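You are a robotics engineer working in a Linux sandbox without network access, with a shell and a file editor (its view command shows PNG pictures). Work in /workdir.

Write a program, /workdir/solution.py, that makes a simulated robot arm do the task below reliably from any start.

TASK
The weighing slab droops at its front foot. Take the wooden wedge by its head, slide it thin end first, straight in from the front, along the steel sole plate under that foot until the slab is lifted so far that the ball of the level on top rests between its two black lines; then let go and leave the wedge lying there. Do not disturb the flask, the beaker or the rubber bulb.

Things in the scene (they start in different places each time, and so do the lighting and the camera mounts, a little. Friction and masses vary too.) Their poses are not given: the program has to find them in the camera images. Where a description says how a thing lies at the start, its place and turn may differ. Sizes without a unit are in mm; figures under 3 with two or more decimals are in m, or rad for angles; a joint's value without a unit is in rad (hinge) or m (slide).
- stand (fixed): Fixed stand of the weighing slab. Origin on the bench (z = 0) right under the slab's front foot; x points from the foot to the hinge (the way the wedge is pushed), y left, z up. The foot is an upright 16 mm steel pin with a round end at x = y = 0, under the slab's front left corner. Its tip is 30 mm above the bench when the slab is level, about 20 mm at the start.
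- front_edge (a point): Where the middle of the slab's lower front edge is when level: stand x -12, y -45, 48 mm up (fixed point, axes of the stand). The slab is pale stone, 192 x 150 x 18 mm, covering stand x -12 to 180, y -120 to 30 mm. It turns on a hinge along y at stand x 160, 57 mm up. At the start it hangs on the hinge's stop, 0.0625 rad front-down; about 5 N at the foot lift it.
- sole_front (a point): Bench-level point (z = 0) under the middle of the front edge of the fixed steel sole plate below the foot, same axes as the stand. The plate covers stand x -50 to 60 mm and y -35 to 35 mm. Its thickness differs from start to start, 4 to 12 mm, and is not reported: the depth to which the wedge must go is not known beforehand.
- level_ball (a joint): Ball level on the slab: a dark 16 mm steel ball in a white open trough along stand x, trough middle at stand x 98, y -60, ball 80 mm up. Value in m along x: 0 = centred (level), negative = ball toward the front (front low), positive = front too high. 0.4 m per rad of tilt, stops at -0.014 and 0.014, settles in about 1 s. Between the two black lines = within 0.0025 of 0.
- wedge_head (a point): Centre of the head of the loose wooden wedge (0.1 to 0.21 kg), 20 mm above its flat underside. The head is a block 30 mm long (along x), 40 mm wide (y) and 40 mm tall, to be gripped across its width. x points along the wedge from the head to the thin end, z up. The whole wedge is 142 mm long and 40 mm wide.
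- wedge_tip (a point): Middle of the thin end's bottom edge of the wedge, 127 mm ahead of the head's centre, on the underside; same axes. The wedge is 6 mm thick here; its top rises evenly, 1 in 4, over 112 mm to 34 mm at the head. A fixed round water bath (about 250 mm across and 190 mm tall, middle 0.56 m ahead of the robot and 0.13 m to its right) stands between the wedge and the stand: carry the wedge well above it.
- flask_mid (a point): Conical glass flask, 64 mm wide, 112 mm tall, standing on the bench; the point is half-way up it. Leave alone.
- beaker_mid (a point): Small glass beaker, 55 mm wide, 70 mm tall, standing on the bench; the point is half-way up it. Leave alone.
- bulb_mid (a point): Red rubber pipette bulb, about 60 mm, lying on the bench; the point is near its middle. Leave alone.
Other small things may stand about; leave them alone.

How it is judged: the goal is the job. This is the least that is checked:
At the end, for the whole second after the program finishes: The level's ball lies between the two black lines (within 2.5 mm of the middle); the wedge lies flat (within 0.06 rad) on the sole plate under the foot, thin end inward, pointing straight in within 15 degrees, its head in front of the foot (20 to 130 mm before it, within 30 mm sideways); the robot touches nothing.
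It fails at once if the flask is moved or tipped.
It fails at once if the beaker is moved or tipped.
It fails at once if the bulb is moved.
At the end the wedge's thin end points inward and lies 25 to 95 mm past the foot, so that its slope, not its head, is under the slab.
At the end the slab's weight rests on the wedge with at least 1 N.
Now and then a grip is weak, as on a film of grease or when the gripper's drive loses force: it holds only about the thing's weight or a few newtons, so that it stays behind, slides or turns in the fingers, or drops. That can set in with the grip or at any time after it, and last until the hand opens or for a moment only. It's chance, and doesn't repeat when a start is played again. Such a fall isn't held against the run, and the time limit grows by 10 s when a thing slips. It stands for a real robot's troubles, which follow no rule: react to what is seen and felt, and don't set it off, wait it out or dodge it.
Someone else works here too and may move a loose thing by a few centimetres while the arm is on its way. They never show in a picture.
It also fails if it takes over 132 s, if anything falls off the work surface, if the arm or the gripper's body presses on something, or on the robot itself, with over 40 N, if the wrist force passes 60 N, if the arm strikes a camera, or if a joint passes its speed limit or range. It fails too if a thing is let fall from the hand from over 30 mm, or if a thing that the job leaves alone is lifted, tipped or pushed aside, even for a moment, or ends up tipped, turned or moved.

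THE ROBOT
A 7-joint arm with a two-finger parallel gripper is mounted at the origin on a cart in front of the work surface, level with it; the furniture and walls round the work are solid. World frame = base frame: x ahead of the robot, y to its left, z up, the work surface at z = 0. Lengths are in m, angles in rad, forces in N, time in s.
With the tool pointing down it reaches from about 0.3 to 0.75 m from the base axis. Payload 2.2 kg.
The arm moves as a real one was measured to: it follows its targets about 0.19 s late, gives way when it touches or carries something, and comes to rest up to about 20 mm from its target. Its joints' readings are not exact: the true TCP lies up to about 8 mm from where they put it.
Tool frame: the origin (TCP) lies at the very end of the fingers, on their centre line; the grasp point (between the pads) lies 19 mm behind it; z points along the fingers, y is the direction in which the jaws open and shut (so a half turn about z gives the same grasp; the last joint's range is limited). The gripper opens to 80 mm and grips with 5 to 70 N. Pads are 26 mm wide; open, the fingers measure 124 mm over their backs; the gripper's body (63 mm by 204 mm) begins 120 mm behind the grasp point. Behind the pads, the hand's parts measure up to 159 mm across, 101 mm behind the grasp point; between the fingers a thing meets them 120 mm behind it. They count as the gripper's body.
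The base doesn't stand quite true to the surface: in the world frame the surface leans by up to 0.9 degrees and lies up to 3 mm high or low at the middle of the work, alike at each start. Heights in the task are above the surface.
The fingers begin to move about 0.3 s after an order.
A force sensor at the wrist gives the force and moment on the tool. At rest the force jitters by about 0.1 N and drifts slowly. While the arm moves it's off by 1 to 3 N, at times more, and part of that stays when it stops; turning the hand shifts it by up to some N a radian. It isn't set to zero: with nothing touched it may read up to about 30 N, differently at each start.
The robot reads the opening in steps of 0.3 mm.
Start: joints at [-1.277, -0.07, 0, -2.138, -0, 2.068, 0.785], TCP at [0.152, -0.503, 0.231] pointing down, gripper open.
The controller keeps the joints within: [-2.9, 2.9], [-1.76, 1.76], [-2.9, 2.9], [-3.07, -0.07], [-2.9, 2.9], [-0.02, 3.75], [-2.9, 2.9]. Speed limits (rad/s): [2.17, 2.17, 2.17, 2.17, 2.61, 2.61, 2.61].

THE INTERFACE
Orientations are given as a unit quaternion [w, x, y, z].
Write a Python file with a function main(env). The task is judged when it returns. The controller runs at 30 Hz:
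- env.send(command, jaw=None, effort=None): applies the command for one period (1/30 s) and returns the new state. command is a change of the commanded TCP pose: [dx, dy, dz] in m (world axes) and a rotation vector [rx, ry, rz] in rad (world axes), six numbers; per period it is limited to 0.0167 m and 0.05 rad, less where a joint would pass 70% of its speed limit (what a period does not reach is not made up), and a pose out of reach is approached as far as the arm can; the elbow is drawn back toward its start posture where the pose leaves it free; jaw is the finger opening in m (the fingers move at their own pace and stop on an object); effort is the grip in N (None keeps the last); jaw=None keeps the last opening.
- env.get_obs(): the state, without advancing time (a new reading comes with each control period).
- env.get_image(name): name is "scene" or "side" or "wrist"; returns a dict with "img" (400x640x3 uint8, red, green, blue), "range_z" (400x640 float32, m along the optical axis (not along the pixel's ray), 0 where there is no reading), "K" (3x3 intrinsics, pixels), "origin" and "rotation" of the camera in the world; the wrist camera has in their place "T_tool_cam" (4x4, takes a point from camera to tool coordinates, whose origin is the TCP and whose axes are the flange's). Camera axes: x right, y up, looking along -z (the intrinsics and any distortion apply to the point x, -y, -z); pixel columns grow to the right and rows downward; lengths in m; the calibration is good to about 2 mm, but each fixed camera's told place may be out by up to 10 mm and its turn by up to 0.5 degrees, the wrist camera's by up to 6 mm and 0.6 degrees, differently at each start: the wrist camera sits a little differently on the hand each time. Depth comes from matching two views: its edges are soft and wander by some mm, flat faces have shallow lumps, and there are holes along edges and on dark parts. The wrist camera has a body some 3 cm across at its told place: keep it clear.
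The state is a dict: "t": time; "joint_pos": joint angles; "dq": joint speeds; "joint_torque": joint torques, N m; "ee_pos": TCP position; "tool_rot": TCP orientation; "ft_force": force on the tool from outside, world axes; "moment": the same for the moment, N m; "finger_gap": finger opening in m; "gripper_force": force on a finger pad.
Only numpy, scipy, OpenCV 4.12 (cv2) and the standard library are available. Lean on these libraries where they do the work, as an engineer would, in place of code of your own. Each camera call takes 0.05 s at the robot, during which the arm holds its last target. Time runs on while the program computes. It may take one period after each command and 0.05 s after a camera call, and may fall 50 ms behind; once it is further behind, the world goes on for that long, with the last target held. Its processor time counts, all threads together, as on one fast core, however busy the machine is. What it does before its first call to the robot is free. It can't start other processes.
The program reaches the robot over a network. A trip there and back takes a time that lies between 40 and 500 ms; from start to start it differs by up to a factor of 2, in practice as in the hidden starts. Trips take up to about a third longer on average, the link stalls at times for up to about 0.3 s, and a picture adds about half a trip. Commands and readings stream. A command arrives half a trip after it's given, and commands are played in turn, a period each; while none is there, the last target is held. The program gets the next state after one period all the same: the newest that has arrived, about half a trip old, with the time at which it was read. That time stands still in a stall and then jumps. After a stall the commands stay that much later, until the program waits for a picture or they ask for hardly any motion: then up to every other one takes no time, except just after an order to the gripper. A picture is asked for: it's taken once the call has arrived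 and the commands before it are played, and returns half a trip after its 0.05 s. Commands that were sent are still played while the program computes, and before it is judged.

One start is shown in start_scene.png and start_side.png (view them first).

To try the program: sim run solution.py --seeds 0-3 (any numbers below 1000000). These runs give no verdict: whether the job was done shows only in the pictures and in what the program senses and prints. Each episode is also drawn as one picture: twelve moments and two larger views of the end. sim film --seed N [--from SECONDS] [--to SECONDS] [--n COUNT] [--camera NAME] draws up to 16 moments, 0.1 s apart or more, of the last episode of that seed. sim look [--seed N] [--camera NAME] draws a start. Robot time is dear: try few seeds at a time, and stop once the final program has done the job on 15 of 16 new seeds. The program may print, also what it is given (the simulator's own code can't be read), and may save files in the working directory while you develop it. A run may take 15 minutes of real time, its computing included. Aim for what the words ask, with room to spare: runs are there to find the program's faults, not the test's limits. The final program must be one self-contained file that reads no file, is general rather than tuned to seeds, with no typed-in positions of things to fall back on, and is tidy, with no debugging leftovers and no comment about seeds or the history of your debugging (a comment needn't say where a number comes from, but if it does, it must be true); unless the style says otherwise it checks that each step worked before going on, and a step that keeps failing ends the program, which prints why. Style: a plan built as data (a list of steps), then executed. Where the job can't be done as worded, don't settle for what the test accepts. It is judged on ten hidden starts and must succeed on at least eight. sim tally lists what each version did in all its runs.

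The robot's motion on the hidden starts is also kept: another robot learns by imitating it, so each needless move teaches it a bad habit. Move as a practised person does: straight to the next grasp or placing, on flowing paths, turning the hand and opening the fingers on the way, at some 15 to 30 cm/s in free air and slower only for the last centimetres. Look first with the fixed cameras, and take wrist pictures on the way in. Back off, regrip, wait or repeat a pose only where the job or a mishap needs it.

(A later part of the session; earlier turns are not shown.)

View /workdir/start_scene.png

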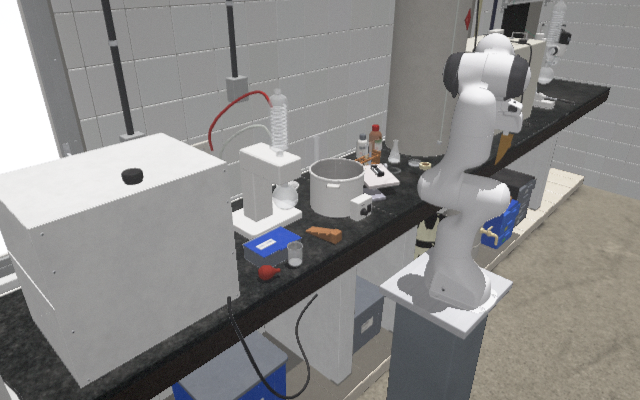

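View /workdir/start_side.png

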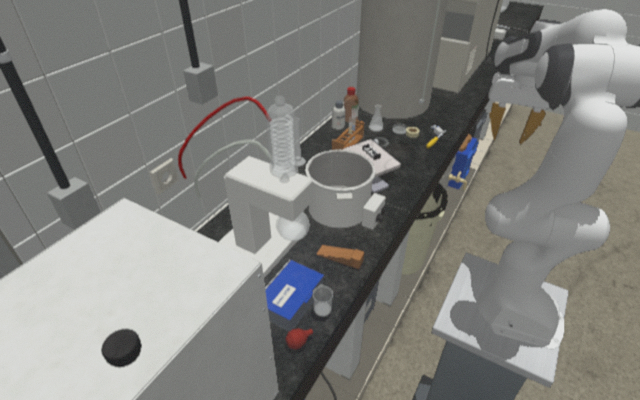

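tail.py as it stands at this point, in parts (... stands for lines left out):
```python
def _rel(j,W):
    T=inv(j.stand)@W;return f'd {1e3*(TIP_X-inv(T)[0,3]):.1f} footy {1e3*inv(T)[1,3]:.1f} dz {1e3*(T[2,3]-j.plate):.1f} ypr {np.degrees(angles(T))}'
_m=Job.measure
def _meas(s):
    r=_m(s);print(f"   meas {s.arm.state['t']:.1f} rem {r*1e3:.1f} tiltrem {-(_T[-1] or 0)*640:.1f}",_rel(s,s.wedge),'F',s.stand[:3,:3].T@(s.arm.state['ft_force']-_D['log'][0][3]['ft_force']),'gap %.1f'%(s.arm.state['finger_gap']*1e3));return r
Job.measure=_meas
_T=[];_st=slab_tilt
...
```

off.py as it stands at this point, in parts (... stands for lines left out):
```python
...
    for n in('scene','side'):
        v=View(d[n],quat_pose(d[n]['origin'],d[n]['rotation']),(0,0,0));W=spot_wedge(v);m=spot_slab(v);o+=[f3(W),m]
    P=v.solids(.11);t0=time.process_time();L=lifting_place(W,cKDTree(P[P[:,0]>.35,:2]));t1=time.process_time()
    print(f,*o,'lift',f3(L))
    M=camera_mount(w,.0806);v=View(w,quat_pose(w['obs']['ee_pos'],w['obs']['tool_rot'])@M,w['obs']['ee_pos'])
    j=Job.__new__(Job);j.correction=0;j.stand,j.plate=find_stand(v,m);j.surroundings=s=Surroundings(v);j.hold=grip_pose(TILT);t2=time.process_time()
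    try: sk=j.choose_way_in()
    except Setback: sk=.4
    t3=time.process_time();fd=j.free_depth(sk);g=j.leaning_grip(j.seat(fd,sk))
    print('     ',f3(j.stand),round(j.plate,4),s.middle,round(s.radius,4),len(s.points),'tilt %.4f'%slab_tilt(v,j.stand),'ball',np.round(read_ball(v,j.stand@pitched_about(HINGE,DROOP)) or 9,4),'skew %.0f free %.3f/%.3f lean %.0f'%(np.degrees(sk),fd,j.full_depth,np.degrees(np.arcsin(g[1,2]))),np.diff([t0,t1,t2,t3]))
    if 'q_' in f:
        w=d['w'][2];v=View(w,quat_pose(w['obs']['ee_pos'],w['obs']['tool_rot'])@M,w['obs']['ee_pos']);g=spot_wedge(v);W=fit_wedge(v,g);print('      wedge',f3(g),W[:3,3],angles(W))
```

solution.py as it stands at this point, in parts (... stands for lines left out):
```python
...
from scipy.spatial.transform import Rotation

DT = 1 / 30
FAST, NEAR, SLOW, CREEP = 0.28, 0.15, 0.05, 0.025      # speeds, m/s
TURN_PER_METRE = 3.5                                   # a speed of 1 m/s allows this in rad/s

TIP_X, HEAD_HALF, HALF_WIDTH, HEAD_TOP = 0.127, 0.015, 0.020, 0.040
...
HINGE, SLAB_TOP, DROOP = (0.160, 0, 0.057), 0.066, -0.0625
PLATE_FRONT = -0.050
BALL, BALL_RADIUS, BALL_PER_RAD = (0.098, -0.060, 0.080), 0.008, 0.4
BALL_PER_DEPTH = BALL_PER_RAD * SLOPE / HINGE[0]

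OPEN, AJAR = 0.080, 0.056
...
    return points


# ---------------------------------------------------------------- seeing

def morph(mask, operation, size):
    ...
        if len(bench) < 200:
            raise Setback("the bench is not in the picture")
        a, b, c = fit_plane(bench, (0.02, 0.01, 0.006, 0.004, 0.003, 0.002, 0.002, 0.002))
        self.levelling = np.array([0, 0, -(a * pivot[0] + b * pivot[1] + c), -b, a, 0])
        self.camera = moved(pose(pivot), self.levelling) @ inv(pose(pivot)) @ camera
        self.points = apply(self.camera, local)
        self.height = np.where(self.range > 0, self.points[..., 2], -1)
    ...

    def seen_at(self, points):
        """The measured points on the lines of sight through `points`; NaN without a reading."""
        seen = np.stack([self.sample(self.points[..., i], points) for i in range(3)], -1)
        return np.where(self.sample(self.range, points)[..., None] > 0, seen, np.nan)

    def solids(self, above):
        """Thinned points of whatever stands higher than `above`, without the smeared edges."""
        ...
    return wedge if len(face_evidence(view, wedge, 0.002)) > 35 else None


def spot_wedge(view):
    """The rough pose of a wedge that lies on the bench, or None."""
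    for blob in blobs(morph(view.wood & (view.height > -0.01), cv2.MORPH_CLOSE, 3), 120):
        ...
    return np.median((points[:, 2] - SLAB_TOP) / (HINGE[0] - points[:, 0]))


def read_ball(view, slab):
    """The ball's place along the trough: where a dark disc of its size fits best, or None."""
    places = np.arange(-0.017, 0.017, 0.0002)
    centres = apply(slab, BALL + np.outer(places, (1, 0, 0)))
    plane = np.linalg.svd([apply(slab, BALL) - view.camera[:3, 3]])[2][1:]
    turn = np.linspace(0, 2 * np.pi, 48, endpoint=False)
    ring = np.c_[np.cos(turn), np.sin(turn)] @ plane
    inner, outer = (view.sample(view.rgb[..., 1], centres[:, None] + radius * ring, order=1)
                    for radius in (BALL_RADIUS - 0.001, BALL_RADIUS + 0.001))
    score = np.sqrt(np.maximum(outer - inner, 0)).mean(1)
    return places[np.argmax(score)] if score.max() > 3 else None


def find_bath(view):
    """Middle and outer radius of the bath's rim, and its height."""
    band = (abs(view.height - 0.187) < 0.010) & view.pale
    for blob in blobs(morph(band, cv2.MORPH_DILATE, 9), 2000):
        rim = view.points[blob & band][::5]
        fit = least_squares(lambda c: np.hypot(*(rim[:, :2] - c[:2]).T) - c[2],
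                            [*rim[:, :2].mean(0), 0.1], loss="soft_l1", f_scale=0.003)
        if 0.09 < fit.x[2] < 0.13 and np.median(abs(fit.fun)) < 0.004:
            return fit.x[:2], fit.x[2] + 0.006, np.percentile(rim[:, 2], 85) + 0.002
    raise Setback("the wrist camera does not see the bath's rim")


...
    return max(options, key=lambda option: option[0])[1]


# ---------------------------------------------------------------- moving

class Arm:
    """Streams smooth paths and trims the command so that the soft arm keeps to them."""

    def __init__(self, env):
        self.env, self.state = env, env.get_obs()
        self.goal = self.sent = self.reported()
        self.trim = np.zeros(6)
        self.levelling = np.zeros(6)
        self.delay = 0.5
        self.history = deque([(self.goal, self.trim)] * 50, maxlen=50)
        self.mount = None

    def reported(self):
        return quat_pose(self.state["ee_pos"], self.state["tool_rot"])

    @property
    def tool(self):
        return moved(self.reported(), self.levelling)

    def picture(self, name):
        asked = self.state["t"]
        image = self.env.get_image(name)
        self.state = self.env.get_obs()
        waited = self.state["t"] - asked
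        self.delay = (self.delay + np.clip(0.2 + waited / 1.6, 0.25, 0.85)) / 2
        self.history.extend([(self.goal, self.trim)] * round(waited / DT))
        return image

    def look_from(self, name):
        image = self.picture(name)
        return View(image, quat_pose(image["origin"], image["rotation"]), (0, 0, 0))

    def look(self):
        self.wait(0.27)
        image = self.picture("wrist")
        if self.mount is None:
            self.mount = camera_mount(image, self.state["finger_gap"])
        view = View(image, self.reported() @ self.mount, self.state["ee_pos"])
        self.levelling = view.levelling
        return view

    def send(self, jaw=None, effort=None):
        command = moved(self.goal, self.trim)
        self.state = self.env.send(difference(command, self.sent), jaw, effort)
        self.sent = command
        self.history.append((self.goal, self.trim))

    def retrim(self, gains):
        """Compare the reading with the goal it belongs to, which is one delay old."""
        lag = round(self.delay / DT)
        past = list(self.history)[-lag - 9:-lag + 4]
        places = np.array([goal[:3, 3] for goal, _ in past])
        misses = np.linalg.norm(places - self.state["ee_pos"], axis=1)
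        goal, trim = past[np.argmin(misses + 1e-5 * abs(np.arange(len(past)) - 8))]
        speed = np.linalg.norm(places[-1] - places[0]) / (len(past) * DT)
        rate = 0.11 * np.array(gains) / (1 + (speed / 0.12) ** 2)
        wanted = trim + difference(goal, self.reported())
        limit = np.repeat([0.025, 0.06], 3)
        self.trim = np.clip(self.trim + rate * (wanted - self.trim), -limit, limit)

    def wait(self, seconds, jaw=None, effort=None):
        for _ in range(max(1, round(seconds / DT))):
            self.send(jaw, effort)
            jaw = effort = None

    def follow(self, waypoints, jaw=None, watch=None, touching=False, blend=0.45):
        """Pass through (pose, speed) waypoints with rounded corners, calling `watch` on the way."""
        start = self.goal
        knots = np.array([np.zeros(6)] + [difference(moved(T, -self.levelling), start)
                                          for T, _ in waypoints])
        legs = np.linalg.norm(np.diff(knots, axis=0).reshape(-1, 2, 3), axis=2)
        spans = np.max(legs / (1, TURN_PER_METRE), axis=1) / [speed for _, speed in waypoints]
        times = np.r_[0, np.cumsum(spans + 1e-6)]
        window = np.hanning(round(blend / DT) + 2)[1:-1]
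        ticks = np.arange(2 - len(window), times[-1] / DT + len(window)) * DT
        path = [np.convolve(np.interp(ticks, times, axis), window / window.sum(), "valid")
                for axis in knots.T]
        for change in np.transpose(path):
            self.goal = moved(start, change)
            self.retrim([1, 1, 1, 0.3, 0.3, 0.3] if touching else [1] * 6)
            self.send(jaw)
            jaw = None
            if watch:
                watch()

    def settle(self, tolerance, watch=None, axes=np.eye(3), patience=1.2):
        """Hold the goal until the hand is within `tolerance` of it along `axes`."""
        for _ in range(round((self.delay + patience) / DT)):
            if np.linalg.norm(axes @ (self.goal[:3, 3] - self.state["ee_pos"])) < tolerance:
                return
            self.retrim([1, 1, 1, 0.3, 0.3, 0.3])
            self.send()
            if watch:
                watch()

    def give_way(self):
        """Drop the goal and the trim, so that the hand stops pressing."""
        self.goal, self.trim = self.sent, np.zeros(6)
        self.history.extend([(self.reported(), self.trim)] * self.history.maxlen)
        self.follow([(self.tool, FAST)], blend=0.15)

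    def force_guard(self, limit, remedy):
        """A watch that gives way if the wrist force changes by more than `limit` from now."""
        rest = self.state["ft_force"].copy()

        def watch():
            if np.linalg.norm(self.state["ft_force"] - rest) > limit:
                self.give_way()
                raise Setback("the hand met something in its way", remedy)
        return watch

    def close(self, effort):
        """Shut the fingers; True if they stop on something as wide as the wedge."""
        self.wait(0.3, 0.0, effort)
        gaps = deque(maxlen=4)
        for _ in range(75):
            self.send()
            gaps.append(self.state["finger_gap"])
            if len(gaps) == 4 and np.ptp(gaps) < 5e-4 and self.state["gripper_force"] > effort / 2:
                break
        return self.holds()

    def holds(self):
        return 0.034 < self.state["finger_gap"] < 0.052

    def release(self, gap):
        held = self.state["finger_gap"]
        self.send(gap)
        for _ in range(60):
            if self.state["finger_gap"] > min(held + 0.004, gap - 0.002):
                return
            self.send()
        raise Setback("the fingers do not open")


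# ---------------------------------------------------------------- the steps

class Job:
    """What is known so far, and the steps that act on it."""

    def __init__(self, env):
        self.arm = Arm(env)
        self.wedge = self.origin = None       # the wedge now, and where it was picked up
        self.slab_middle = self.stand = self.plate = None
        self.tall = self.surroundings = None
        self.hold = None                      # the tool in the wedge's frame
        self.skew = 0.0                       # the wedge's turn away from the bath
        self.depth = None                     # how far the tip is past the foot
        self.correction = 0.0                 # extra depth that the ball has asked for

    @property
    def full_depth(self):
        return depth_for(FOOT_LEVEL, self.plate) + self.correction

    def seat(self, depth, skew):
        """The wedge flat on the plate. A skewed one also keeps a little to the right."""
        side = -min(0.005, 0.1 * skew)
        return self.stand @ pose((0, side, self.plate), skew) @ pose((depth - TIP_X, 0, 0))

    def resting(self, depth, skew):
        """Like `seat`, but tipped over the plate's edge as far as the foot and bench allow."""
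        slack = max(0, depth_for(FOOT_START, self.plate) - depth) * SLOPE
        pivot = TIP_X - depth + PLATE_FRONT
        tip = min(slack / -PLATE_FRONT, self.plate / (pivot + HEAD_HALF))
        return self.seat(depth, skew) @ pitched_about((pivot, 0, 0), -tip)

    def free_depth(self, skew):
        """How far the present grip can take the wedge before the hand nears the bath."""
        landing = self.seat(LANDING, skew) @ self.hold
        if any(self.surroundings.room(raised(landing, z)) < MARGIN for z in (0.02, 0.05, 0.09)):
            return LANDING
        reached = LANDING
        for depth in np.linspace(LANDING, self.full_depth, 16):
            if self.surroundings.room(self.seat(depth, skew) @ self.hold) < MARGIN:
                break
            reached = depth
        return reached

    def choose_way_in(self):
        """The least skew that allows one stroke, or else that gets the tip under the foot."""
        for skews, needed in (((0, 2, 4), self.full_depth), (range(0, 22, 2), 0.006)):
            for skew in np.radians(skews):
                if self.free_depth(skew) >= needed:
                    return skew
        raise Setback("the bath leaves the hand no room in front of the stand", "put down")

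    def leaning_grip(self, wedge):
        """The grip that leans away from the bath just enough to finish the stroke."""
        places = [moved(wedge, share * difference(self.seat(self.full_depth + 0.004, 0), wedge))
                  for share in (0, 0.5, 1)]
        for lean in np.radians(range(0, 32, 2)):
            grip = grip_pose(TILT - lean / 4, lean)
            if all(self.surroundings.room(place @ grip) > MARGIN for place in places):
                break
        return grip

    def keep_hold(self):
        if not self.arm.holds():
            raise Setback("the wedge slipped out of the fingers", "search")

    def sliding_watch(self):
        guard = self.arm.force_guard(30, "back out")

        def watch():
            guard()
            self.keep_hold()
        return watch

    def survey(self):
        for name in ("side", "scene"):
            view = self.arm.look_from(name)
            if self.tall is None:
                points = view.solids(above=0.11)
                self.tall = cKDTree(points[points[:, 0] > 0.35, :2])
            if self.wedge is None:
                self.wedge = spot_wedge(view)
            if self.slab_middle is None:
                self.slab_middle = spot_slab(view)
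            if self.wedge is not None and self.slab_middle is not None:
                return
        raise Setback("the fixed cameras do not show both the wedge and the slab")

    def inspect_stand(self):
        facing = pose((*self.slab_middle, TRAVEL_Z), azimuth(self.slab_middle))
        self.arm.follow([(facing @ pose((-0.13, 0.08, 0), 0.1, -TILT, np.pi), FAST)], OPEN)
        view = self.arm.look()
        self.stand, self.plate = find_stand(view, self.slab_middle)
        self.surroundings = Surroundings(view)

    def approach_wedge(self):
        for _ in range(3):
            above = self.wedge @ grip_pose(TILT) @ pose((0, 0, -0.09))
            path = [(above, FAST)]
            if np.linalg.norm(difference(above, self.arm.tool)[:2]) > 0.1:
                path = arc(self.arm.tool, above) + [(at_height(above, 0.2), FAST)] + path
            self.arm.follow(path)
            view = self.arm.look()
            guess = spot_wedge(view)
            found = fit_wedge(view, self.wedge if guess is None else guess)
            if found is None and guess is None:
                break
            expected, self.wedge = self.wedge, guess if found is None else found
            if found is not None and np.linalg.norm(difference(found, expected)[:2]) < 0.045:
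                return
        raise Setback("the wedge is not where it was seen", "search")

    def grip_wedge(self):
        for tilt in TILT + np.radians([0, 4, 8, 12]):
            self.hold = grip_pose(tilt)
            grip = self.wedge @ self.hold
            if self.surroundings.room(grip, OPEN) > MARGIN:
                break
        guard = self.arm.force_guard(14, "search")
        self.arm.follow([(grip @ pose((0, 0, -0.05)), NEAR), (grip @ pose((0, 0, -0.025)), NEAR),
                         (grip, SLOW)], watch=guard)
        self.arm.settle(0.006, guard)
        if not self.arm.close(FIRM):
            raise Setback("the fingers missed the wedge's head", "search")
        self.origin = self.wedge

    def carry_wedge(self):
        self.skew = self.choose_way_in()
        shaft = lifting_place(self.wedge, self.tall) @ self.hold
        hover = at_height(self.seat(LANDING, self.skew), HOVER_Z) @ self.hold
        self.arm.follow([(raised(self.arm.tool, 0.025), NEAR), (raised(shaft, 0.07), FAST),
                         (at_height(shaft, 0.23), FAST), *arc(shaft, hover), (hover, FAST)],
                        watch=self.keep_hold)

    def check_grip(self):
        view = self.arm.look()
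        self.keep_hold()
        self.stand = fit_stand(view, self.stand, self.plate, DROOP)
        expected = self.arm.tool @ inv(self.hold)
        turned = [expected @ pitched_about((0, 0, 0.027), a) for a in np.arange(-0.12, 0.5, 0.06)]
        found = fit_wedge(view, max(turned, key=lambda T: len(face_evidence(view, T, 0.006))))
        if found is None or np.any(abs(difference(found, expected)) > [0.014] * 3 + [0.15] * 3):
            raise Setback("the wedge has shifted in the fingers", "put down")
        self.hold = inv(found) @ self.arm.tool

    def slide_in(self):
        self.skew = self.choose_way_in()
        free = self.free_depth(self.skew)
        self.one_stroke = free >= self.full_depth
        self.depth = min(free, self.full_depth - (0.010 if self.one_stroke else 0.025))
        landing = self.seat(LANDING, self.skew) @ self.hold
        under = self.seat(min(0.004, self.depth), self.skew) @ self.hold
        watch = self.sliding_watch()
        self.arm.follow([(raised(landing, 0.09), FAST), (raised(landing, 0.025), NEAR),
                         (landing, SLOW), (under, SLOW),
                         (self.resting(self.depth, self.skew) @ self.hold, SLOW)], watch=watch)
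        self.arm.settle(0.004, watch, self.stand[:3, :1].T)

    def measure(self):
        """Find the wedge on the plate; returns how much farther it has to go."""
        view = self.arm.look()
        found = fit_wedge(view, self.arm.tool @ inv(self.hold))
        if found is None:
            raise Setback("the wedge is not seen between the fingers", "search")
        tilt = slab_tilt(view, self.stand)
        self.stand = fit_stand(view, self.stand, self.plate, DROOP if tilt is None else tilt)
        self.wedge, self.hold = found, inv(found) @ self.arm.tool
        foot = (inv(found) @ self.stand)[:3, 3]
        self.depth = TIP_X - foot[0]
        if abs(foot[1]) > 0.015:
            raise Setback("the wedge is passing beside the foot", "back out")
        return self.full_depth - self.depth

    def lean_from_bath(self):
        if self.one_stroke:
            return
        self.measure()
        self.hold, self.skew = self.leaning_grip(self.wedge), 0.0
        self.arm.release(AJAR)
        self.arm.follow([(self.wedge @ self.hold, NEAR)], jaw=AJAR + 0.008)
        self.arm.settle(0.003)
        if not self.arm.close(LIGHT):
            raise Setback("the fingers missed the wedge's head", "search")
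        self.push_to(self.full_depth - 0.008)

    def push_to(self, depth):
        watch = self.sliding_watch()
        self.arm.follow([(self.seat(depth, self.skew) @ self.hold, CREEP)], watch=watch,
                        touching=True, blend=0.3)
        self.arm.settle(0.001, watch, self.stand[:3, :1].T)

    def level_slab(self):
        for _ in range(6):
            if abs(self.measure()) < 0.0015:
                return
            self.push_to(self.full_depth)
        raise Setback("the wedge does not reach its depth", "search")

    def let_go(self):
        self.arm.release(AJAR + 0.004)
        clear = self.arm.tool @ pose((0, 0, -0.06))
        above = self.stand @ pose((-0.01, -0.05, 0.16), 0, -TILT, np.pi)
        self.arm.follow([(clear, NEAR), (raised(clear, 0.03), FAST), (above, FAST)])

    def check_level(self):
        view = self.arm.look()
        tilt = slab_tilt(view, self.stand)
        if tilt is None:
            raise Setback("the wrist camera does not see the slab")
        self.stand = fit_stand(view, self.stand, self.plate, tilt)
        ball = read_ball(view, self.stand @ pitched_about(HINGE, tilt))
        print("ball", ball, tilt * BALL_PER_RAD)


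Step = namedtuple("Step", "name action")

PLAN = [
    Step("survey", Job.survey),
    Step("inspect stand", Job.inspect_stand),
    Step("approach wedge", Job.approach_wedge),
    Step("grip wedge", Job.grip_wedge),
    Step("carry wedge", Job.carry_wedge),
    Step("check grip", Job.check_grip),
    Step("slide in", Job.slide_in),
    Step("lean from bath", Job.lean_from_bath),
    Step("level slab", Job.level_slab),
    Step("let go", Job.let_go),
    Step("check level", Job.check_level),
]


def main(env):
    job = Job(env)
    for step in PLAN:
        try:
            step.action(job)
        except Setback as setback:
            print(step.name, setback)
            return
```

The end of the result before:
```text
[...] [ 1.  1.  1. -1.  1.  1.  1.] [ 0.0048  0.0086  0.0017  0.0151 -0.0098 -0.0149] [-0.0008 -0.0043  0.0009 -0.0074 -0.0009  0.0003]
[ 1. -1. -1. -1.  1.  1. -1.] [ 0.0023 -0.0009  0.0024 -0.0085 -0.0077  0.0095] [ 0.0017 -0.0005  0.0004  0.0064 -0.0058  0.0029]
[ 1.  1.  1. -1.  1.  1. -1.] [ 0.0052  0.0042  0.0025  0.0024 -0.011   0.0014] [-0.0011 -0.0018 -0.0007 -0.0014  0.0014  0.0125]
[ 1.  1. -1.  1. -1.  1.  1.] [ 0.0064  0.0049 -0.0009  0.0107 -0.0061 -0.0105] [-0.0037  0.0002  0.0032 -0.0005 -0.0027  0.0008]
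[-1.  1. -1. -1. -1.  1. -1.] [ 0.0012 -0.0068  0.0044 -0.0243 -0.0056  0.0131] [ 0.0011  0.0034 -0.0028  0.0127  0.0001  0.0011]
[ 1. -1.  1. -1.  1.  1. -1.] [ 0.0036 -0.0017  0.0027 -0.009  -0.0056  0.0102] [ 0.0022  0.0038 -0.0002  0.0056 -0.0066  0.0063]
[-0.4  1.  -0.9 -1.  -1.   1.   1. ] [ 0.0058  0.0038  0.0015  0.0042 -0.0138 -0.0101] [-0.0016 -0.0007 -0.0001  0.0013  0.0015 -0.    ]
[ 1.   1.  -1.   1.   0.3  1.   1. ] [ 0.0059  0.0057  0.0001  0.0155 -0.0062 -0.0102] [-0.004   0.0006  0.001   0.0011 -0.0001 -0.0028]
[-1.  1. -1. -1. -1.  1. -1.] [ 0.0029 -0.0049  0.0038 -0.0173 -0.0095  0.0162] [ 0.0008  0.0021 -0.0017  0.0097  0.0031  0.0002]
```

```bash
cd /workdir; python3 - <<'E'
s=open('solution.py').read()
def rep(a,b):
    global s
    assert s.count(a)==1,a
    s=s.replace(a,b)
rep("""        self.levelling = np.array([0, 0, -(a * pivot[0] + b * pivot[1] + c), -b, a, 0])
""","""        above_bench = (np.dot((-a, -b, 1), pivot) - c) / np.linalg.norm((a, b, 1))
        self.levelling = np.array([0, 0, above_bench - pivot[2], -b, a, 0])
""")
i=s.index("def read_ball");j=s.index("def find_bath")
s=s[:i]+'''def read_ball(view, slab):
    """How far the ball lies from the middle between the two black lines, or None."""
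    light = np.log(view.rgb[..., 0] + 10)
    places = np.arange(-0.018, 0.018, 0.0002)
    centres = (BALL + np.outer(places, (1, 0, 0)))[:, None]

    turn = np.linspace(0, 2 * np.pi, 48, endpoint=False)
    sight = (inv(slab) @ view.camera)[:3, 3] - BALL
    ring = np.c_[np.cos(turn), np.sin(turn)] @ np.linalg.svd([sight])[2][1:]
    inner, outer = (view.sample(light, apply(slab, centres + radius * ring), order=1)
                    for radius in (BALL_RADIUS - 0.0015, BALL_RADIUS + 0.0003))
    disc = np.minimum(outer - inner, 0.15).mean(1)

    marks = np.array(list(product((-0.0115, 0.0115), (-0.013, -0.012, 0.012, 0.013), [RAIL_DROP])))
    before, on, after = (view.sample(light, apply(slab, centres + marks + (dx, 0, 0)), order=1)
                         for dx in (-0.003, 0, 0.003))
    lines = (before + after - 2 * on).mean(1) * (abs(places) < 0.004)
    if disc.max() < 0.07 or lines.max() < 0.2:
        return None
    return places[disc > 0.95 * disc.max()].mean() - places[np.argmax(lines)]


'''+s[j:]
rep("BALL_PER_DEPTH =","RAIL_DROP = -0.003                                     # the trough's rails, from the ball's centre\nBALL_PER_DEPTH =")
rep("TURN_PER_METRE = 3.5 ","JOINT_SPEED = 0.9                                      # rad/s\nSTIFFNESS = 1000                                       # of the arm at the hand, N/m\nTURN_PER_METRE = 3.5 ")
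i=s.index("# ---------------------------------------------------------------- moving")
s=s[:i]+'''# ---------------------------------------------------------------- moving

LINKS = [pose((a, 0, 0), roll=twist * np.pi / 2) @ pose((0, 0, d)) for a, d, twist in
         [(0, 0.333, 0), (0, 0, -1), (0, 0.316, 1), (0.0825, 0, 1), (-0.0825, 0.384, -1),
          (0, 0, 1), (0.088, 0.312, 1)]]


def joint_step(joints, change):
    """The least joint motion that moves the tool by a small `change`."""
    T, frames = np.eye(4), []
    for link, c, s in zip(LINKS, np.cos(joints), np.sin(joints)):
        T = T @ link @ [[c, -s, 0, 0], [s, c, 0, 0], [0, 0, 1, 0], [0, 0, 0, 1]]
        frames.append(T)
    axes, origins = np.array(frames)[:, :3, 2], np.array(frames)[:, :3, 3]
    J = np.c_[np.cross(axes, T[:3, 3] - origins), axes].T
    return J.T @ np.linalg.solve(J @ J.T + 1e-4 * np.eye(6), change)


class Arm:
    """Streams smooth paths and trims the command so that the soft arm keeps to them."""

    def __init__(self, env):
        self.env, self.state = env, env.get_obs()
        self.sent = self.reported()           # the commanded pose: the goal plus the trim
        self.levelling = np.zeros(6)          # from the reported pose to the bench frame
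        self.delay = 0.5                      # from a command to the reading of its effect
        self.mount = None
        self.history = deque(maxlen=50)
        self.anchor()
        self.tare()

    def reported(self):
        return quat_pose(self.state["ee_pos"], self.state["tool_rot"])

    @property
    def tool(self):
        return moved(self.reported(), self.levelling)

    @property
    def load(self):
        return self.state["ft_force"] - self.free_force

    def tare(self):
        self.free_force = self.state["ft_force"].copy()

    def anchor(self):
        """With the arm at rest, let the next path start from where it really is."""
        self.goal = self.reported()
        self.trim = difference(self.sent, self.goal)
        self.history.extend([(self.goal, self.trim)] * self.history.maxlen)

    def picture(self, name):
        asked = self.state["t"]
        image = self.env.get_image(name)
        self.state = self.env.get_obs()
        self.delay = (self.delay + np.clip(0.22 + (self.state["t"] - asked) / 1.6, 0.25, 0.85)) / 2
        return image

    def look_from(self, name):
        image = self.picture(name)
        return View(image, quat_pose(image["origin"], image["rotation"]), (0, 0, 0))

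    def look(self, after=0.33):
        """A wrist picture, taken once the hand has come to rest."""
        self.wait(after)
        image = self.picture("wrist")
        self.anchor()
        if self.mount is None:
            self.mount = camera_mount(image, self.state["finger_gap"])
        view = View(image, self.reported() @ self.mount, self.state["ee_pos"])
        self.levelling = view.levelling
        return view

    def send(self, jaw=None, effort=None):
        command = moved(self.goal, self.trim)
        self.state = self.env.send(difference(command, self.sent), jaw, effort)
        self.sent = command
        self.history.append((self.goal, self.trim))

    def wait(self, seconds):
        for _ in range(round(seconds / DT)):
            self.send()

    def retrim(self, stroke=None):
        """Correct by the miss between the reading and the goal it belongs to, one delay old.

        While the wedge bears on the stand during a `stroke` (its direction), the height
        follows the force instead, and the miss along the stroke is left to `finish`.
        """
        lag = round(self.delay / DT)
        past = list(self.history)[-lag - 9:-lag + 4]
        places = np.array([goal[:3, 3] for goal, _ in past])
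        misses = np.linalg.norm(places - self.state["ee_pos"], axis=1)
        goal, trim = past[np.argmin(misses + 1e-5 * abs(np.arange(len(past)) - 8))]
        speed = np.linalg.norm(places[-1] - places[0]) / (len(past) * DT)
        change = trim + difference(goal, self.reported()) - self.trim
        change *= 0.11 / (1 + (speed / 0.12) ** 2)
        if stroke is not None and self.state["ee_pos"][2] < 0.06 and np.linalg.norm(self.load) > 2.5:
            change *= 0.5
            change[:3] -= stroke * (stroke @ change[:3])
            change[2] = 0.7 * DT / STIFFNESS * (self.load[2] - np.clip(self.load[2], 0, 2.5))
        limit = np.maximum(np.repeat([0.03, 0.1], 3), abs(self.trim))
        self.trim = np.clip(self.trim + change, -limit, limit)

    def path(self, waypoints, blend):
        """One change from the goal per period, at speeds the joints can keep, corners rounded."""
        knots, times, joints = [np.zeros(6)], [0], self.state["joint_pos"]
        for T, speed in waypoints:
            leg = difference(moved(T, -self.levelling), self.goal) - knots[-1]
            length = max(np.linalg.norm(leg[:3]), np.linalg.norm(leg[3:]) / TURN_PER_METRE, 1e-6)
            count = int(length / 0.02) + 1
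            for _ in range(count):
                step = joint_step(joints, leg / count)
                joints = joints + step
                knots.append(knots[-1] + leg / count)
                times.append(times[-1] + max(length / count / speed, abs(step).max() / JOINT_SPEED))
        window = np.hanning(round(blend / DT) + 2)[1:-1]
        ticks = np.arange(2 - len(window), times[-1] / DT + len(window)) * DT
        return np.transpose([np.convolve(np.interp(ticks, times, axis), window / window.sum(),
                                         "valid") for axis in np.transpose(knots)])

    def follow(self, waypoints, jaw=None, watch=None, stroke=None, blend=0.45):
        """Pass through (pose, speed) waypoints, calling `watch` in each period."""
        start = self.goal
        for change in self.path(waypoints, blend):
            self.goal = moved(start, change)
            self.retrim(stroke)
            self.send(jaw)
            jaw = None
            if watch:
                watch()

    def settle(self, tolerance, watch):
        """Hold the goal until the hand is within `tolerance` of it."""
        for _ in range(round((self.delay + 1) / DT)):
            if np.linalg.norm(self.goal[:3, 3] - self.state["ee_pos"]) < tolerance:
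                return
            self.retrim()
            self.send()
            watch()

    def finish(self, stroke, tolerance, watch):
        """Press on gently until the hand is less than `tolerance` short of a stroke's end."""
        for tick in range(round(4 / DT)):
            short = stroke @ (self.goal[:3, 3] - self.state["ee_pos"])
            if short < tolerance:
                return
            if tick * DT > self.delay:
                self.trim = self.trim + np.r_[stroke, 0, 0, 0] * short * DT / (1.8 * self.delay)
            self.retrim(stroke)
            self.send()
            watch()

    def guard(self, limit, remedy):
        """Stop pressing and report a setback if the wrist's load passes `limit`."""
        if np.linalg.norm(self.load) > limit:
            self.goal, self.trim = self.sent, np.zeros(6)
            back = difference(self.reported(), self.goal)
            count = int(np.linalg.norm(back[:3]) / (FAST * DT)) + 4
            for _ in range(count):
                self.goal = moved(self.goal, back / count)
                self.send()
            raise Setback("the hand met something in its way", remedy)

    def stop(self):
        self.wait(self.delay + 0.2)
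        self.anchor()

    def holds(self):
        return 0.030 < self.state["finger_gap"] < 0.050

    def close(self, effort):
        """Shut the fingers and check that they stop on something as wide as the wedge."""
        self.send(0.0, effort)
        gaps = deque(maxlen=3)
        for _ in range(90):
            self.send()
            gaps.append(self.state["finger_gap"])
            if len(gaps) == 3 and np.ptp(gaps) < 5e-4 and self.state["gripper_force"] > 3:
                break
        if not self.holds():
            raise Setback("the fingers missed the wedge's head", "search")

    def release(self, gap):
        """Open the fingers, easing off the arm's load so that it does not spring."""
        held, easing = self.state["finger_gap"], np.r_[self.load / STIFFNESS, 0, 0, 0]
        self.send(gap)
        for _ in range(8):
            self.trim = self.trim + easing / 8
            self.send()
        for _ in range(60):
            if self.state["finger_gap"] > min(held + 0.002, gap - 0.002):
                return
            self.send()
        raise Setback("the fingers do not open")


# ---------------------------------------------------------------- the steps

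class Job:
    """What is known so far, and the steps that act on it."""

    def __init__(self, env):
        self.arm = Arm(env)
        self.wedge = self.origin = None       # the wedge now, and where it was first picked up
        self.slab_middle = self.stand = self.plate = None
        self.tall = self.surroundings = None
        self.hold = None                      # the tool in the wedge's frame
        self.leaning = False                  # whether that hold leans away from the bath
        self.one_stroke = True                # whether that hold can reach the full depth
        self.skew = 0.0                       # the wedge's turn away from the bath
        self.depth = None                     # how far the tip is past the foot
        self.correction = 0.0                 # extra depth that the ball has asked for

    # Where the wedge and the hand have to be.

    @property
    def full_depth(self):
        return depth_for(FOOT_LEVEL, self.plate) + self.correction

    def seat(self, depth, skew):
        """The wedge flat on the plate. A skewed one also keeps a little to the right."""
        side = -min(0.004, 0.1 * skew)
        return self.stand @ pose((0, side, self.plate), skew) @ pose((depth - TIP_X, 0, 0))

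    def resting(self, depth, skew):
        """Like `seat`, but tipped over the plate's edge as far as the foot and bench allow."""
        slack = max(0, depth_for(FOOT_START, self.plate) - depth) * SLOPE
        pivot = TIP_X - depth + PLATE_FRONT
        tip = min(slack / -PLATE_FRONT, self.plate / (pivot + HEAD_HALF))
        return self.seat(depth, skew) @ pitched_about((pivot, 0, 0), -tip)

    def free_depth(self, skew):
        """How far the present hold can take the wedge before the hand nears the bath."""
        landing = self.seat(LANDING, skew) @ self.hold
        reached = LANDING
        if all(self.surroundings.room(raised(landing, z)) > MARGIN for z in (0.02, 0.05, 0.09)):
            for depth in np.linspace(LANDING, self.full_depth, 16):
                if self.surroundings.room(self.seat(depth, skew) @ self.hold) < MARGIN:
                    break
                reached = depth
        return reached

    def choose_skew(self):
        """The least skew that allows one stroke, or else that gets the tip under the foot."""
        for skews, needed in (((0, 2, 4), self.full_depth), (range(0, 24, 2), 0.008)):
            for skew in np.radians(skews):
                if self.free_depth(skew) >= needed:
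                    return skew
        raise Setback("the bath leaves the hand no room in front of the stand", "put down")

    def choose_lean(self):
        """The least lean away from the bath with which the hand can finish the stroke."""
        way = difference(self.seat(self.full_depth + 0.004, 0), self.wedge)
        for lean in np.radians([0, *range(8, 34, 2)]):
            hold = grip_pose(TILT - lean / 4, lean)
            if all(self.surroundings.room(moved(self.wedge, share * way) @ hold) > MARGIN
                   for share in (0, 0.5, 1)):
                self.hold, self.leaning, self.skew = hold, lean > 0, 0.0
                return
        raise Setback("the bath leaves the hand no room at the wedge's head")

    def foot_on_wedge(self):
        """How far the tip is past the foot, and how far the foot is off the centre line."""
        x, y, _ = (inv(self.wedge) @ self.stand)[:3, 3]
        return TIP_X - x, y

    # Watches, called while the arm moves.

    def watch_reach(self):
        self.arm.guard(15, "search")

    def watch_carry(self):
        if not self.arm.holds():
            raise Setback("the wedge slipped out of the fingers", "search")

    def watch_slide(self):
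        self.arm.guard(28, "regrip" if self.leaning else "back out")
        self.watch_carry()

    # The plan's steps.

    def survey(self):
        for name in ("side", "scene"):
            view = self.arm.look_from(name)
            if self.tall is None:
                points = view.solids(above=0.11)
                self.tall = cKDTree(points[points[:, 0] > MIN_REACH, :2])
            if self.wedge is None:
                self.wedge = spot_wedge(view)
            if self.slab_middle is None:
                self.slab_middle = spot_slab(view)
            if self.wedge is not None and self.slab_middle is not None:
                return
        raise Setback("the fixed cameras do not show both the wedge and the slab")

    def inspect_stand(self):
        facing = pose((*self.slab_middle, TRAVEL_Z), azimuth(self.slab_middle))
        self.arm.follow([(facing @ pose((-0.13, 0.08, 0), 0.1, -TILT, np.pi), FAST)], OPEN)
        view = self.arm.look()
        self.stand, self.plate = find_stand(view, self.slab_middle)
        self.surroundings = Surroundings(view)

    def approach_wedge(self):
        for _ in range(3):
            above = self.wedge @ grip_pose(TILT) @ pose((0, 0, -0.09))
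            self.arm.follow(travel(self.arm.tool, above))
            view = self.arm.look()
            guess = spot_wedge(view)
            found = fit_wedge(view, self.wedge if guess is None else guess)
            if found is None and guess is None:
                break
            expected, self.wedge = self.wedge, guess if found is None else found
            if found is not None and np.linalg.norm(difference(found, expected)[:2]) < 0.055:
                return
        raise Setback("the wedge is not found lying on its underside", "search")

    def grip_wedge(self):
        holds = [grip_pose(TILT + extra) for extra in np.radians([0, 4, 8, 12])]
        rooms = [min(self.surroundings.room(self.wedge @ hold, OPEN), MARGIN) for hold in holds]
        if max(rooms) < MARGIN / 3:
            raise Setback("the wedge lies too close to the bath to be gripped")
        self.hold, self.leaning = holds[np.argmax(rooms)], False
        grip = self.wedge @ self.hold
        self.arm.tare()
        self.arm.follow([(grip @ pose((0, 0, -0.055)), NEAR), (grip @ pose((0, 0, -0.025)), NEAR),
                         (grip, SLOW)], watch=self.watch_reach)
        self.arm.settle(0.007, self.watch_reach)
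        self.arm.close(FIRM)
        if self.origin is None:
            self.origin = self.wedge

    def carry_wedge(self):
        self.skew = self.choose_skew()
        shaft = lifting_place(self.wedge, self.tall) @ self.hold
        hover = at_height(self.seat(LANDING, self.skew), HOVER_Z) @ self.hold
        self.arm.follow([(raised(self.arm.tool, 0.025), NEAR), (raised(shaft, 0.07), FAST),
                         *travel(shaft, hover)], watch=self.watch_carry)

    def check_grip(self):
        view = self.arm.look()
        self.watch_carry()
        self.stand = fit_stand(view, self.stand, self.plate, DROOP)
        expected = self.arm.tool @ inv(self.hold)
        found = refind_wedge(view, [expected @ pitched_about((0, 0, 0.027), pitch)
                                    for pitch in np.arange(-0.12, 0.5, 0.06)])
        if found is None or np.any(abs(difference(found, expected)) > [0.014] * 3 + [0.15] * 3):
            raise Setback("the wedge has shifted in the fingers", "put down")
        self.hold = inv(found) @ self.arm.tool
        self.arm.tare()

    def slide_in(self):
        self.skew = self.choose_skew()
        free = self.free_depth(self.skew)
        self.one_stroke = free >= self.full_depth
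        self.depth = min(free, self.full_depth - (0.005 if self.one_stroke else 0.025))
        landing = self.seat(LANDING, self.skew) @ self.hold
        inward = self.stand[:3, 0]
        self.arm.follow([(raised(landing, 0.09), FAST), (raised(landing, 0.025), NEAR),
                         (landing, SLOW), (self.seat(0.005, self.skew) @ self.hold, SLOW),
                         (self.resting(self.depth, self.skew) @ self.hold, SLIDE)],
                        watch=self.watch_slide, stroke=inward)
        self.arm.finish(inward, 0.015 if self.depth > 0.025 else 0.005, self.watch_slide)

    def measure(self, view):
        """Find the wedge on the plate; returns how much farther it has to go."""
        expected = self.arm.tool @ inv(self.hold)
        guesses = [expected @ pose((slip, 0, 0)) for slip in np.arange(0.02, -0.07, -0.005)]
        found = refind_wedge(view, guesses)
        if found is None:
            raise Setback("the wedge is not seen between the fingers", "search")
        tilt = slab_tilt(view, self.stand)
        self.stand = fit_stand(view, self.stand, self.plate, DROOP if tilt is None else tilt)
        self.wedge = found
        self.depth, aside = self.foot_on_wedge()
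        if abs(aside) > 0.016:
            raise Setback("the wedge is passing beside the foot", "back out")
        return self.full_depth - self.depth

    def lean_from_bath(self):
        """Where the hand's wide body would meet the bath, go on with the hand leaning away."""
        if not self.one_stroke:
            self.regrip()

    def regrip(self):
        self.arm.release(AJAR)
        self.measure(self.arm.look(after=0))
        self.choose_lean()
        self.arm.follow([(self.wedge @ self.hold, NEAR)], AJAR + 0.008, self.watch_reach)
        self.take_and_push()

    def take_and_push(self):
        self.arm.wait(self.arm.delay / 2)
        self.arm.settle(0.005, self.watch_reach)
        self.arm.close(LIGHT if self.leaning else FIRM)
        if self.depth < self.full_depth - 0.008:
            self.push_to(self.full_depth - 0.005, 0.015)

    def push_to(self, depth, tolerance):
        stroke = self.stand[:3, 0] * np.sign(depth - self.depth)
        speed = SLIDE if abs(depth - self.depth) > 0.02 else CREEP
        path = [(self.seat(depth, self.skew) @ self.hold, speed)]
        if self.depth < 0.003:
            path.insert(0, (self.seat(self.depth - 0.003, self.skew) @ self.hold, SLIDE))
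        self.arm.follow(path, watch=self.watch_slide, stroke=stroke, blend=0.3)
        self.arm.finish(stroke, tolerance, self.watch_slide)

    def level_slab(self):
        """Close in on the depth from the low side, checking with the wrist camera."""
        taken = self.hold[:3, 3].copy()
        for _ in range(7):
            remaining = self.measure(self.arm.look(after=0.2))
            if abs(remaining) < 0.0018:
                return
            held = apply(inv(self.wedge), self.arm.tool[:3, 3])
            if np.linalg.norm(held - taken) > 0.011:
                raise Setback("the fingers slid along the wedge", "regrip")
            self.hold[:3, 3] = held
            if remaining < 0:
                self.push_to(self.full_depth - 0.008, 0.006)
            else:
                self.push_to(self.full_depth - 0.05 * remaining, 0.0012)
        raise Setback("the wedge does not reach its depth", "regrip")

    def let_go(self):
        self.arm.release(AJAR + 0.004)
        clear = moved(self.arm.goal, self.arm.levelling) @ pose((0, 0, -0.06))
        above = self.stand @ pose((-0.02, -0.04, 0.16), 0, -TILT, np.pi)
        self.arm.follow([(clear, NEAR), (raised(clear, 0.03), FAST), (above, FAST)])

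    def check_level(self):
        view = self.arm.look()
        tilt = slab_tilt(view, self.stand)
        if tilt is None:
            raise Setback("the wrist camera does not see the slab")
        self.stand = fit_stand(view, self.stand, self.plate, tilt)
        ball = read_ball(view, self.stand @ pitched_about(HINGE, tilt))
        if ball is None:
            raise Setback("the wrist camera does not see the level's ball")
        if abs(ball) > 0.0019:
            if abs(ball) < 0.005:
                self.correction += self.depth - ball / BALL_PER_DEPTH - self.full_depth
            self.depth = self.full_depth + tilt * HINGE[0] / SLOPE
            self.wedge = self.wedge @ pose((self.depth - self.foot_on_wedge()[0], 0, 0))
            raise Setback(f"the ball rests {ball * 1000:+.1f} mm off the middle", "retake")
        print(f"Done: the ball rests {ball * 1000:+.1f} mm from the middle.")

    # The remedies' steps.

    def search(self):
        """Open the hand, draw it back and look for the wedge, from close by at first."""
        self.arm.tare()
        self.arm.release(AJAR)
        if self.arm.tool[2, 3] < 0.1:
            self.arm.follow([(self.arm.tool @ pose((0, 0, self.arm.tool[2, 3] - 0.13)), NEAR)])
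        self.arm.send(OPEN)
        for name in ("wrist", "side", "scene"):
            view = self.arm.look(after=0.8) if name == "wrist" else self.arm.look_from(name)
            if name == "wrist":
                seats = [self.resting(depth, self.skew) for depth in np.arange(-0.015, 0.09, 0.005)]
                seated = refind_wedge(view, seats)
                if seated is not None:
                    self.wedge = seated
                    self.depth = self.foot_on_wedge()[0]
                    if self.depth > LANDING + 0.006:
                        raise Setback("the wedge already lies under the slab", "retake")
            found = spot_wedge(view)
            if found is not None:
                self.wedge = found
                return
        self.arm.follow([(at_height(self.arm.tool, TRAVEL_Z), FAST)])
        raise Setback("no camera shows the wedge on the bench")

    def retake(self):
        self.choose_lean()
        grip = self.wedge @ self.hold
        clear = grip @ pose((0, 0, -0.06))
        self.arm.tare()
        self.arm.follow([(raised(clear, 0.03), FAST), (clear, NEAR), (grip, SLOW)],
                        AJAR + 0.008, self.watch_reach)
        self.take_and_push()

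    def back_out(self):
        if not self.arm.holds():
            self.arm.close(FIRM)
        landing = self.seat(LANDING - 0.01, self.skew) @ self.hold
        self.arm.follow([(landing, SLOW), (raised(landing, 0.02), SLOW),
                         (raised(landing, HOVER_Z), FAST)], watch=self.watch_carry)

    def put_down(self):
        """Lay the wedge back where it came from; a light grip lets a drooping one swing flat."""
        shaft = lifting_place(self.origin, self.tall) @ self.hold
        self.arm.follow(travel(self.arm.tool, at_height(shaft, 0.15)), watch=self.watch_carry)
        self.arm.send(effort=6)
        self.arm.tare()
        self.arm.follow([(raised(shaft, 0.008), SLOW)], watch=self.watch_reach)
        self.arm.settle(0.006, self.watch_reach)


Step = namedtuple("Step", "name action")

PLAN = [
    Step("survey", Job.survey),
    Step("inspect stand", Job.inspect_stand),
    Step("approach wedge", Job.approach_wedge),
    Step("grip wedge", Job.grip_wedge),
    Step("carry wedge", Job.carry_wedge),
    Step("check grip", Job.check_grip),
    Step("slide in", Job.slide_in),
    Step("lean from bath", Job.lean_from_bath),
    Step("level slab", Job.level_slab),
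    Step("let go", Job.let_go),
    Step("check level", Job.check_level),
]

# For each remedy: its own steps, and the step at which the plan is taken up again.
REMEDIES = {
    "search": ([Step("search", Job.search)], "approach wedge"),
    "put down": ([Step("put down", Job.put_down), Step("search", Job.search)], "approach wedge"),
    "back out": ([Step("back out", Job.back_out)], "check grip"),
    "regrip": ([Step("regrip", Job.regrip)], "level slab"),
    "retake": ([Step("retake", Job.retake)], "level slab"),
}
MAX_FAILURES = 4


def main(env):
    job, steps, failures = Job(env), list(PLAN), Counter()
    while steps:
        step = steps[0]
        try:
            step.action(job)
            steps.pop(0)
        except Setback as setback:
            failures[step.name] += 1
            if failures[step.name] == MAX_FAILURES:
                print(f"Giving up: '{step.name}' keeps failing: {setback}.")
                return
            print(f"'{step.name}': {setback}.")
            job.arm.stop()
            if setback.remedy:
                remedy, resume = REMEDIES[setback.remedy]
                steps = remedy + PLAN[[name for name, _ in PLAN].index(resume):]
'''
i=s.index("def arc(");j=s.index("# ---------------------------------------------------------------- seeing")
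s=s[:i]+'''def travel(start, end):
    """Waypoints to `end`. A long way swings round the robot's base, well above the bath."""
    way, points = difference(end, start), []
    if np.linalg.norm(way[:2]) > 0.1:
        points.append(at_height(start, max(start[2, 3], 0.23)))
        for share in (0.25, 0.75):
            T = at_height(moved(start, share * way), TRAVEL_Z)
            T[:2, 3] *= max(1, MIN_REACH / np.hypot(*T[:2, 3]))
            points.append(T)
        points.append(at_height(end, max(end[2, 3], 0.2)))
    return [(T, FAST) for T in points + [end]]


'''+s[j:]
rep("FAST, NEAR, SLOW, CREEP = 0.28, 0.15, 0.05, 0.025      # speeds, m/s","FAST, NEAR, SLOW = 0.28, 0.15, 0.05                    # speeds in free air, m/s\nSLIDE, CREEP = 0.035, 0.02                             # speeds under the foot, m/s")
rep("def spot_wedge(view):",'''def refind_wedge(view, guesses):
    """The wedge's pose, fitted from the guess that the picture supports best."""
    def support(guess):
        return np.sum(0.008 - abs(face_evidence(view, guess, 0.008)[:, 6]))
    return fit_wedge(view, max(guesses, key=support))


def spot_wedge(view):''')
rep("""        seen = np.stack([self.sample(self.points[..., i], points) for i in range(3)], -1)
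        return np.where(self.sample(self.range, points)[..., None] > 0, seen, np.nan)
""","""        rows, columns = np.round(self.pixels(points)).astype(int)
        seen = self.points[rows % self.range.shape[0], columns % self.range.shape[1]]
        return np.where(self.sample(self.range, points)[..., None] > 0, seen, np.nan)
""")
open('solution.py','w').write(s)
t=open('tail.py').read()
t=t.replace("def _meas(s):\n    r=_m(s)","def _meas(s,v):\n    r=_m(s,v)").replace("(s.arm.state['ft_force']-_D['log'][0][3]['ft_force'])","s.arm.load")
open('tail.py','w').write(t)
t=open('off.py').read()
t=t.replace("choose_way_in","choose_skew").replace("g=j.leaning_grip(j.seat(fd,sk))","j.wedge=j.resting(fd,sk);j.choose_lean();g=j.hold").replace(",np.diff([t0,t1,t2,t3])","").replace("print(f,*o,'lift',f3(L))","print(o[0],o[2],end='')").replace("s.middle,round(s.radius,4),len(s.points),","")
open('off.py','w').write(t)
E
OMP_NUM_THREADS=1 python3 off.py
```

```text
[  0.42    0.108 -10.   ] [  0.4113   0.096  -10.    ]      [  0.5502  -0.2953 -21.    ] 0.0104 tilt -0.0633 ball -0.0157 skew 2 free 0.011/0.053 lean 14
      wedge [ 0.4109  0.1004 -6.8   ] [ 0.4104  0.1008 -0.0002] [-0.1214 -0.0002  0.0107]
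[0.4381 0.0623 6.5   ] [0.4289 0.0542 6.6   ]      [  0.4725  -0.2872 -21.    ] 0.0082 tilt -0.0615 ball -0.016 skew 0 free 0.062/0.062 lean -0
      wedge [ 0.4221  0.0711 10.2   ] [ 0.4229  0.0703 -0.0003] [ 0.1819 -0.0012 -0.0105]
[  0.4439   0.097  -23.3   ] [  0.4653   0.0912 -24.1   ]      [  0.4922  -0.2767 -43.4   ] 0.0104 tilt -0.0634 ball -0.0165 skew 8 free 0.011/0.053 lean 14
      wedge [  0.449    0.0864 -21.9   ] [ 0.4495  0.087  -0.0005] [-0.3801  0.0004  0.0044]
[ 0.4212  0.0798 18.7   ] [ 0.4413  0.0831 15.9   ]      [  0.5612  -0.3552 -42.6   ] 0.0088 tilt -0.0614 ball -0.017 skew 14 free 0.008/0.060 lean 16
      wedge [ 0.4444  0.0816 20.    ] [ 0.4461  0.0804 -0.0004] [ 0.3575 -0.0026 -0.022 ]
[  0.4365   0.1375 -18.8   ] [  0.4429   0.1296 -22.8   ]      [  0.4767  -0.2967 -34.5   ] 0.01 tilt -0.0614 ball -0.0149 skew 2 free 0.055/0.055 lean 8
[ 0.4658  0.0924 -8.6   ] [ 0.4435  0.0967 -7.3   ]      [  0.5166  -0.2905 -37.1   ] 0.0073 tilt -0.0615 ball -0.0156 skew 6 free 0.011/0.066 lean 18
[  0.4332   0.058  -24.6   ] [  0.4244   0.0587 -27.6   ]      [  0.473   -0.4173 -34.2   ] 0.0094 tilt -0.0618 ball -0.0157 skew 0 free 0.057/0.057 lean -0
[ 0.3956  0.0715 -2.6   ] [ 0.4185  0.0794 -9.5   ]      [  0.4961  -0.3998 -34.    ] 0.0088 tilt -0.0614 ball -0.016 skew 0 free 0.060/0.060 lean -0
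[  0.4456   0.0577 -19.3   ] [  0.4269   0.0439 -17.3   ]      [  0.5158  -0.2998 -25.7   ] 0.0075 tilt -0.0614 ball -0.0155 skew 0 free 0.029/0.065 lean 12
[ 0.4297  0.0488 17.3   ] [ 0.444   0.0451 16.8   ]      [  0.5032  -0.3561 -28.1   ] 0.0099 tilt -0.0622 ball -0.0156 skew 0 free 0.055/0.055 lean -0
[0.4132 0.0458 4.3   ] [0.414  0.0502 5.8   ]      [  0.4816  -0.3938 -39.3   ] 0.0089 tilt -0.0609 ball -0.0157 skew 0 free 0.059/0.059 lean -0
[ 0.4286  0.0468 10.    ] [0.4444 0.0523 6.9   ]      [  0.4802  -0.2881 -42.9   ] 0.0045 tilt -0.0608 ball -0.0151 skew 0 free 0.008/0.077 lean 14
[  0.4221   0.1119 -23.4   ] [  0.4241   0.1187 -23.3   ]      [  0.5222  -0.3566 -26.4   ] 0.0081 tilt -0.0625 ball -0.0142 skew 0 free 0.063/0.063 lean -0
[  0.4501   0.066  -23.4   ] [  0.4487   0.0647 -23.6   ]      [  0.545   -0.3048 -37.4   ] 0.0087 tilt -0.0623 ball -0.0156 skew 16 free 0.008/0.060 lean 22
[ 0.4372  0.0402 10.3   ] [ 0.4434  0.028  12.3   ]      [  0.5531  -0.2905 -22.1   ] 0.0099 tilt -0.0637 ball -0.0161 skew 6 free 0.012/0.055 lean 16
[ 0.4435  0.09   -0.2   ] [0.4401 0.1009 0.1   ]      [  0.5009  -0.2726 -42.2   ] 0.0096 tilt -0.0636 ball -0.0151 skew 8 free 0.013/0.057 lean 18
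[  0.429    0.0744 -22.3   ] [  0.4157   0.0684 -26.8   ]      [  0.5023  -0.3753 -34.8   ] 0.0074 tilt -0.0634 ball -0.0159 skew 0 free 0.065/0.065 lean -0
[  0.4359   0.0672 -14.9   ] [  0.4508   0.053  -19.9   ]      [  0.507   -0.3627 -35.1   ] 0.011 tilt -0.0633 ball -0.016 skew 0 free 0.051/0.051 lean -0
[ 0.4276  0.0617 10.    ] [ 0.4288  0.0777 10.9   ]      [  0.5427  -0.3186 -22.2   ] 0.0094 tilt -0.0597 ball -0.0151 skew 0 free 0.013/0.057 lean 12
[ 0.4411  0.1249 -9.4   ] [ 0.4589  0.114  -8.7   ]      [  0.5072  -0.3517 -42.    ] 0.0102 tilt -0.0639 ball -0.0153 skew 4 free 0.054/0.054 lean 8
```

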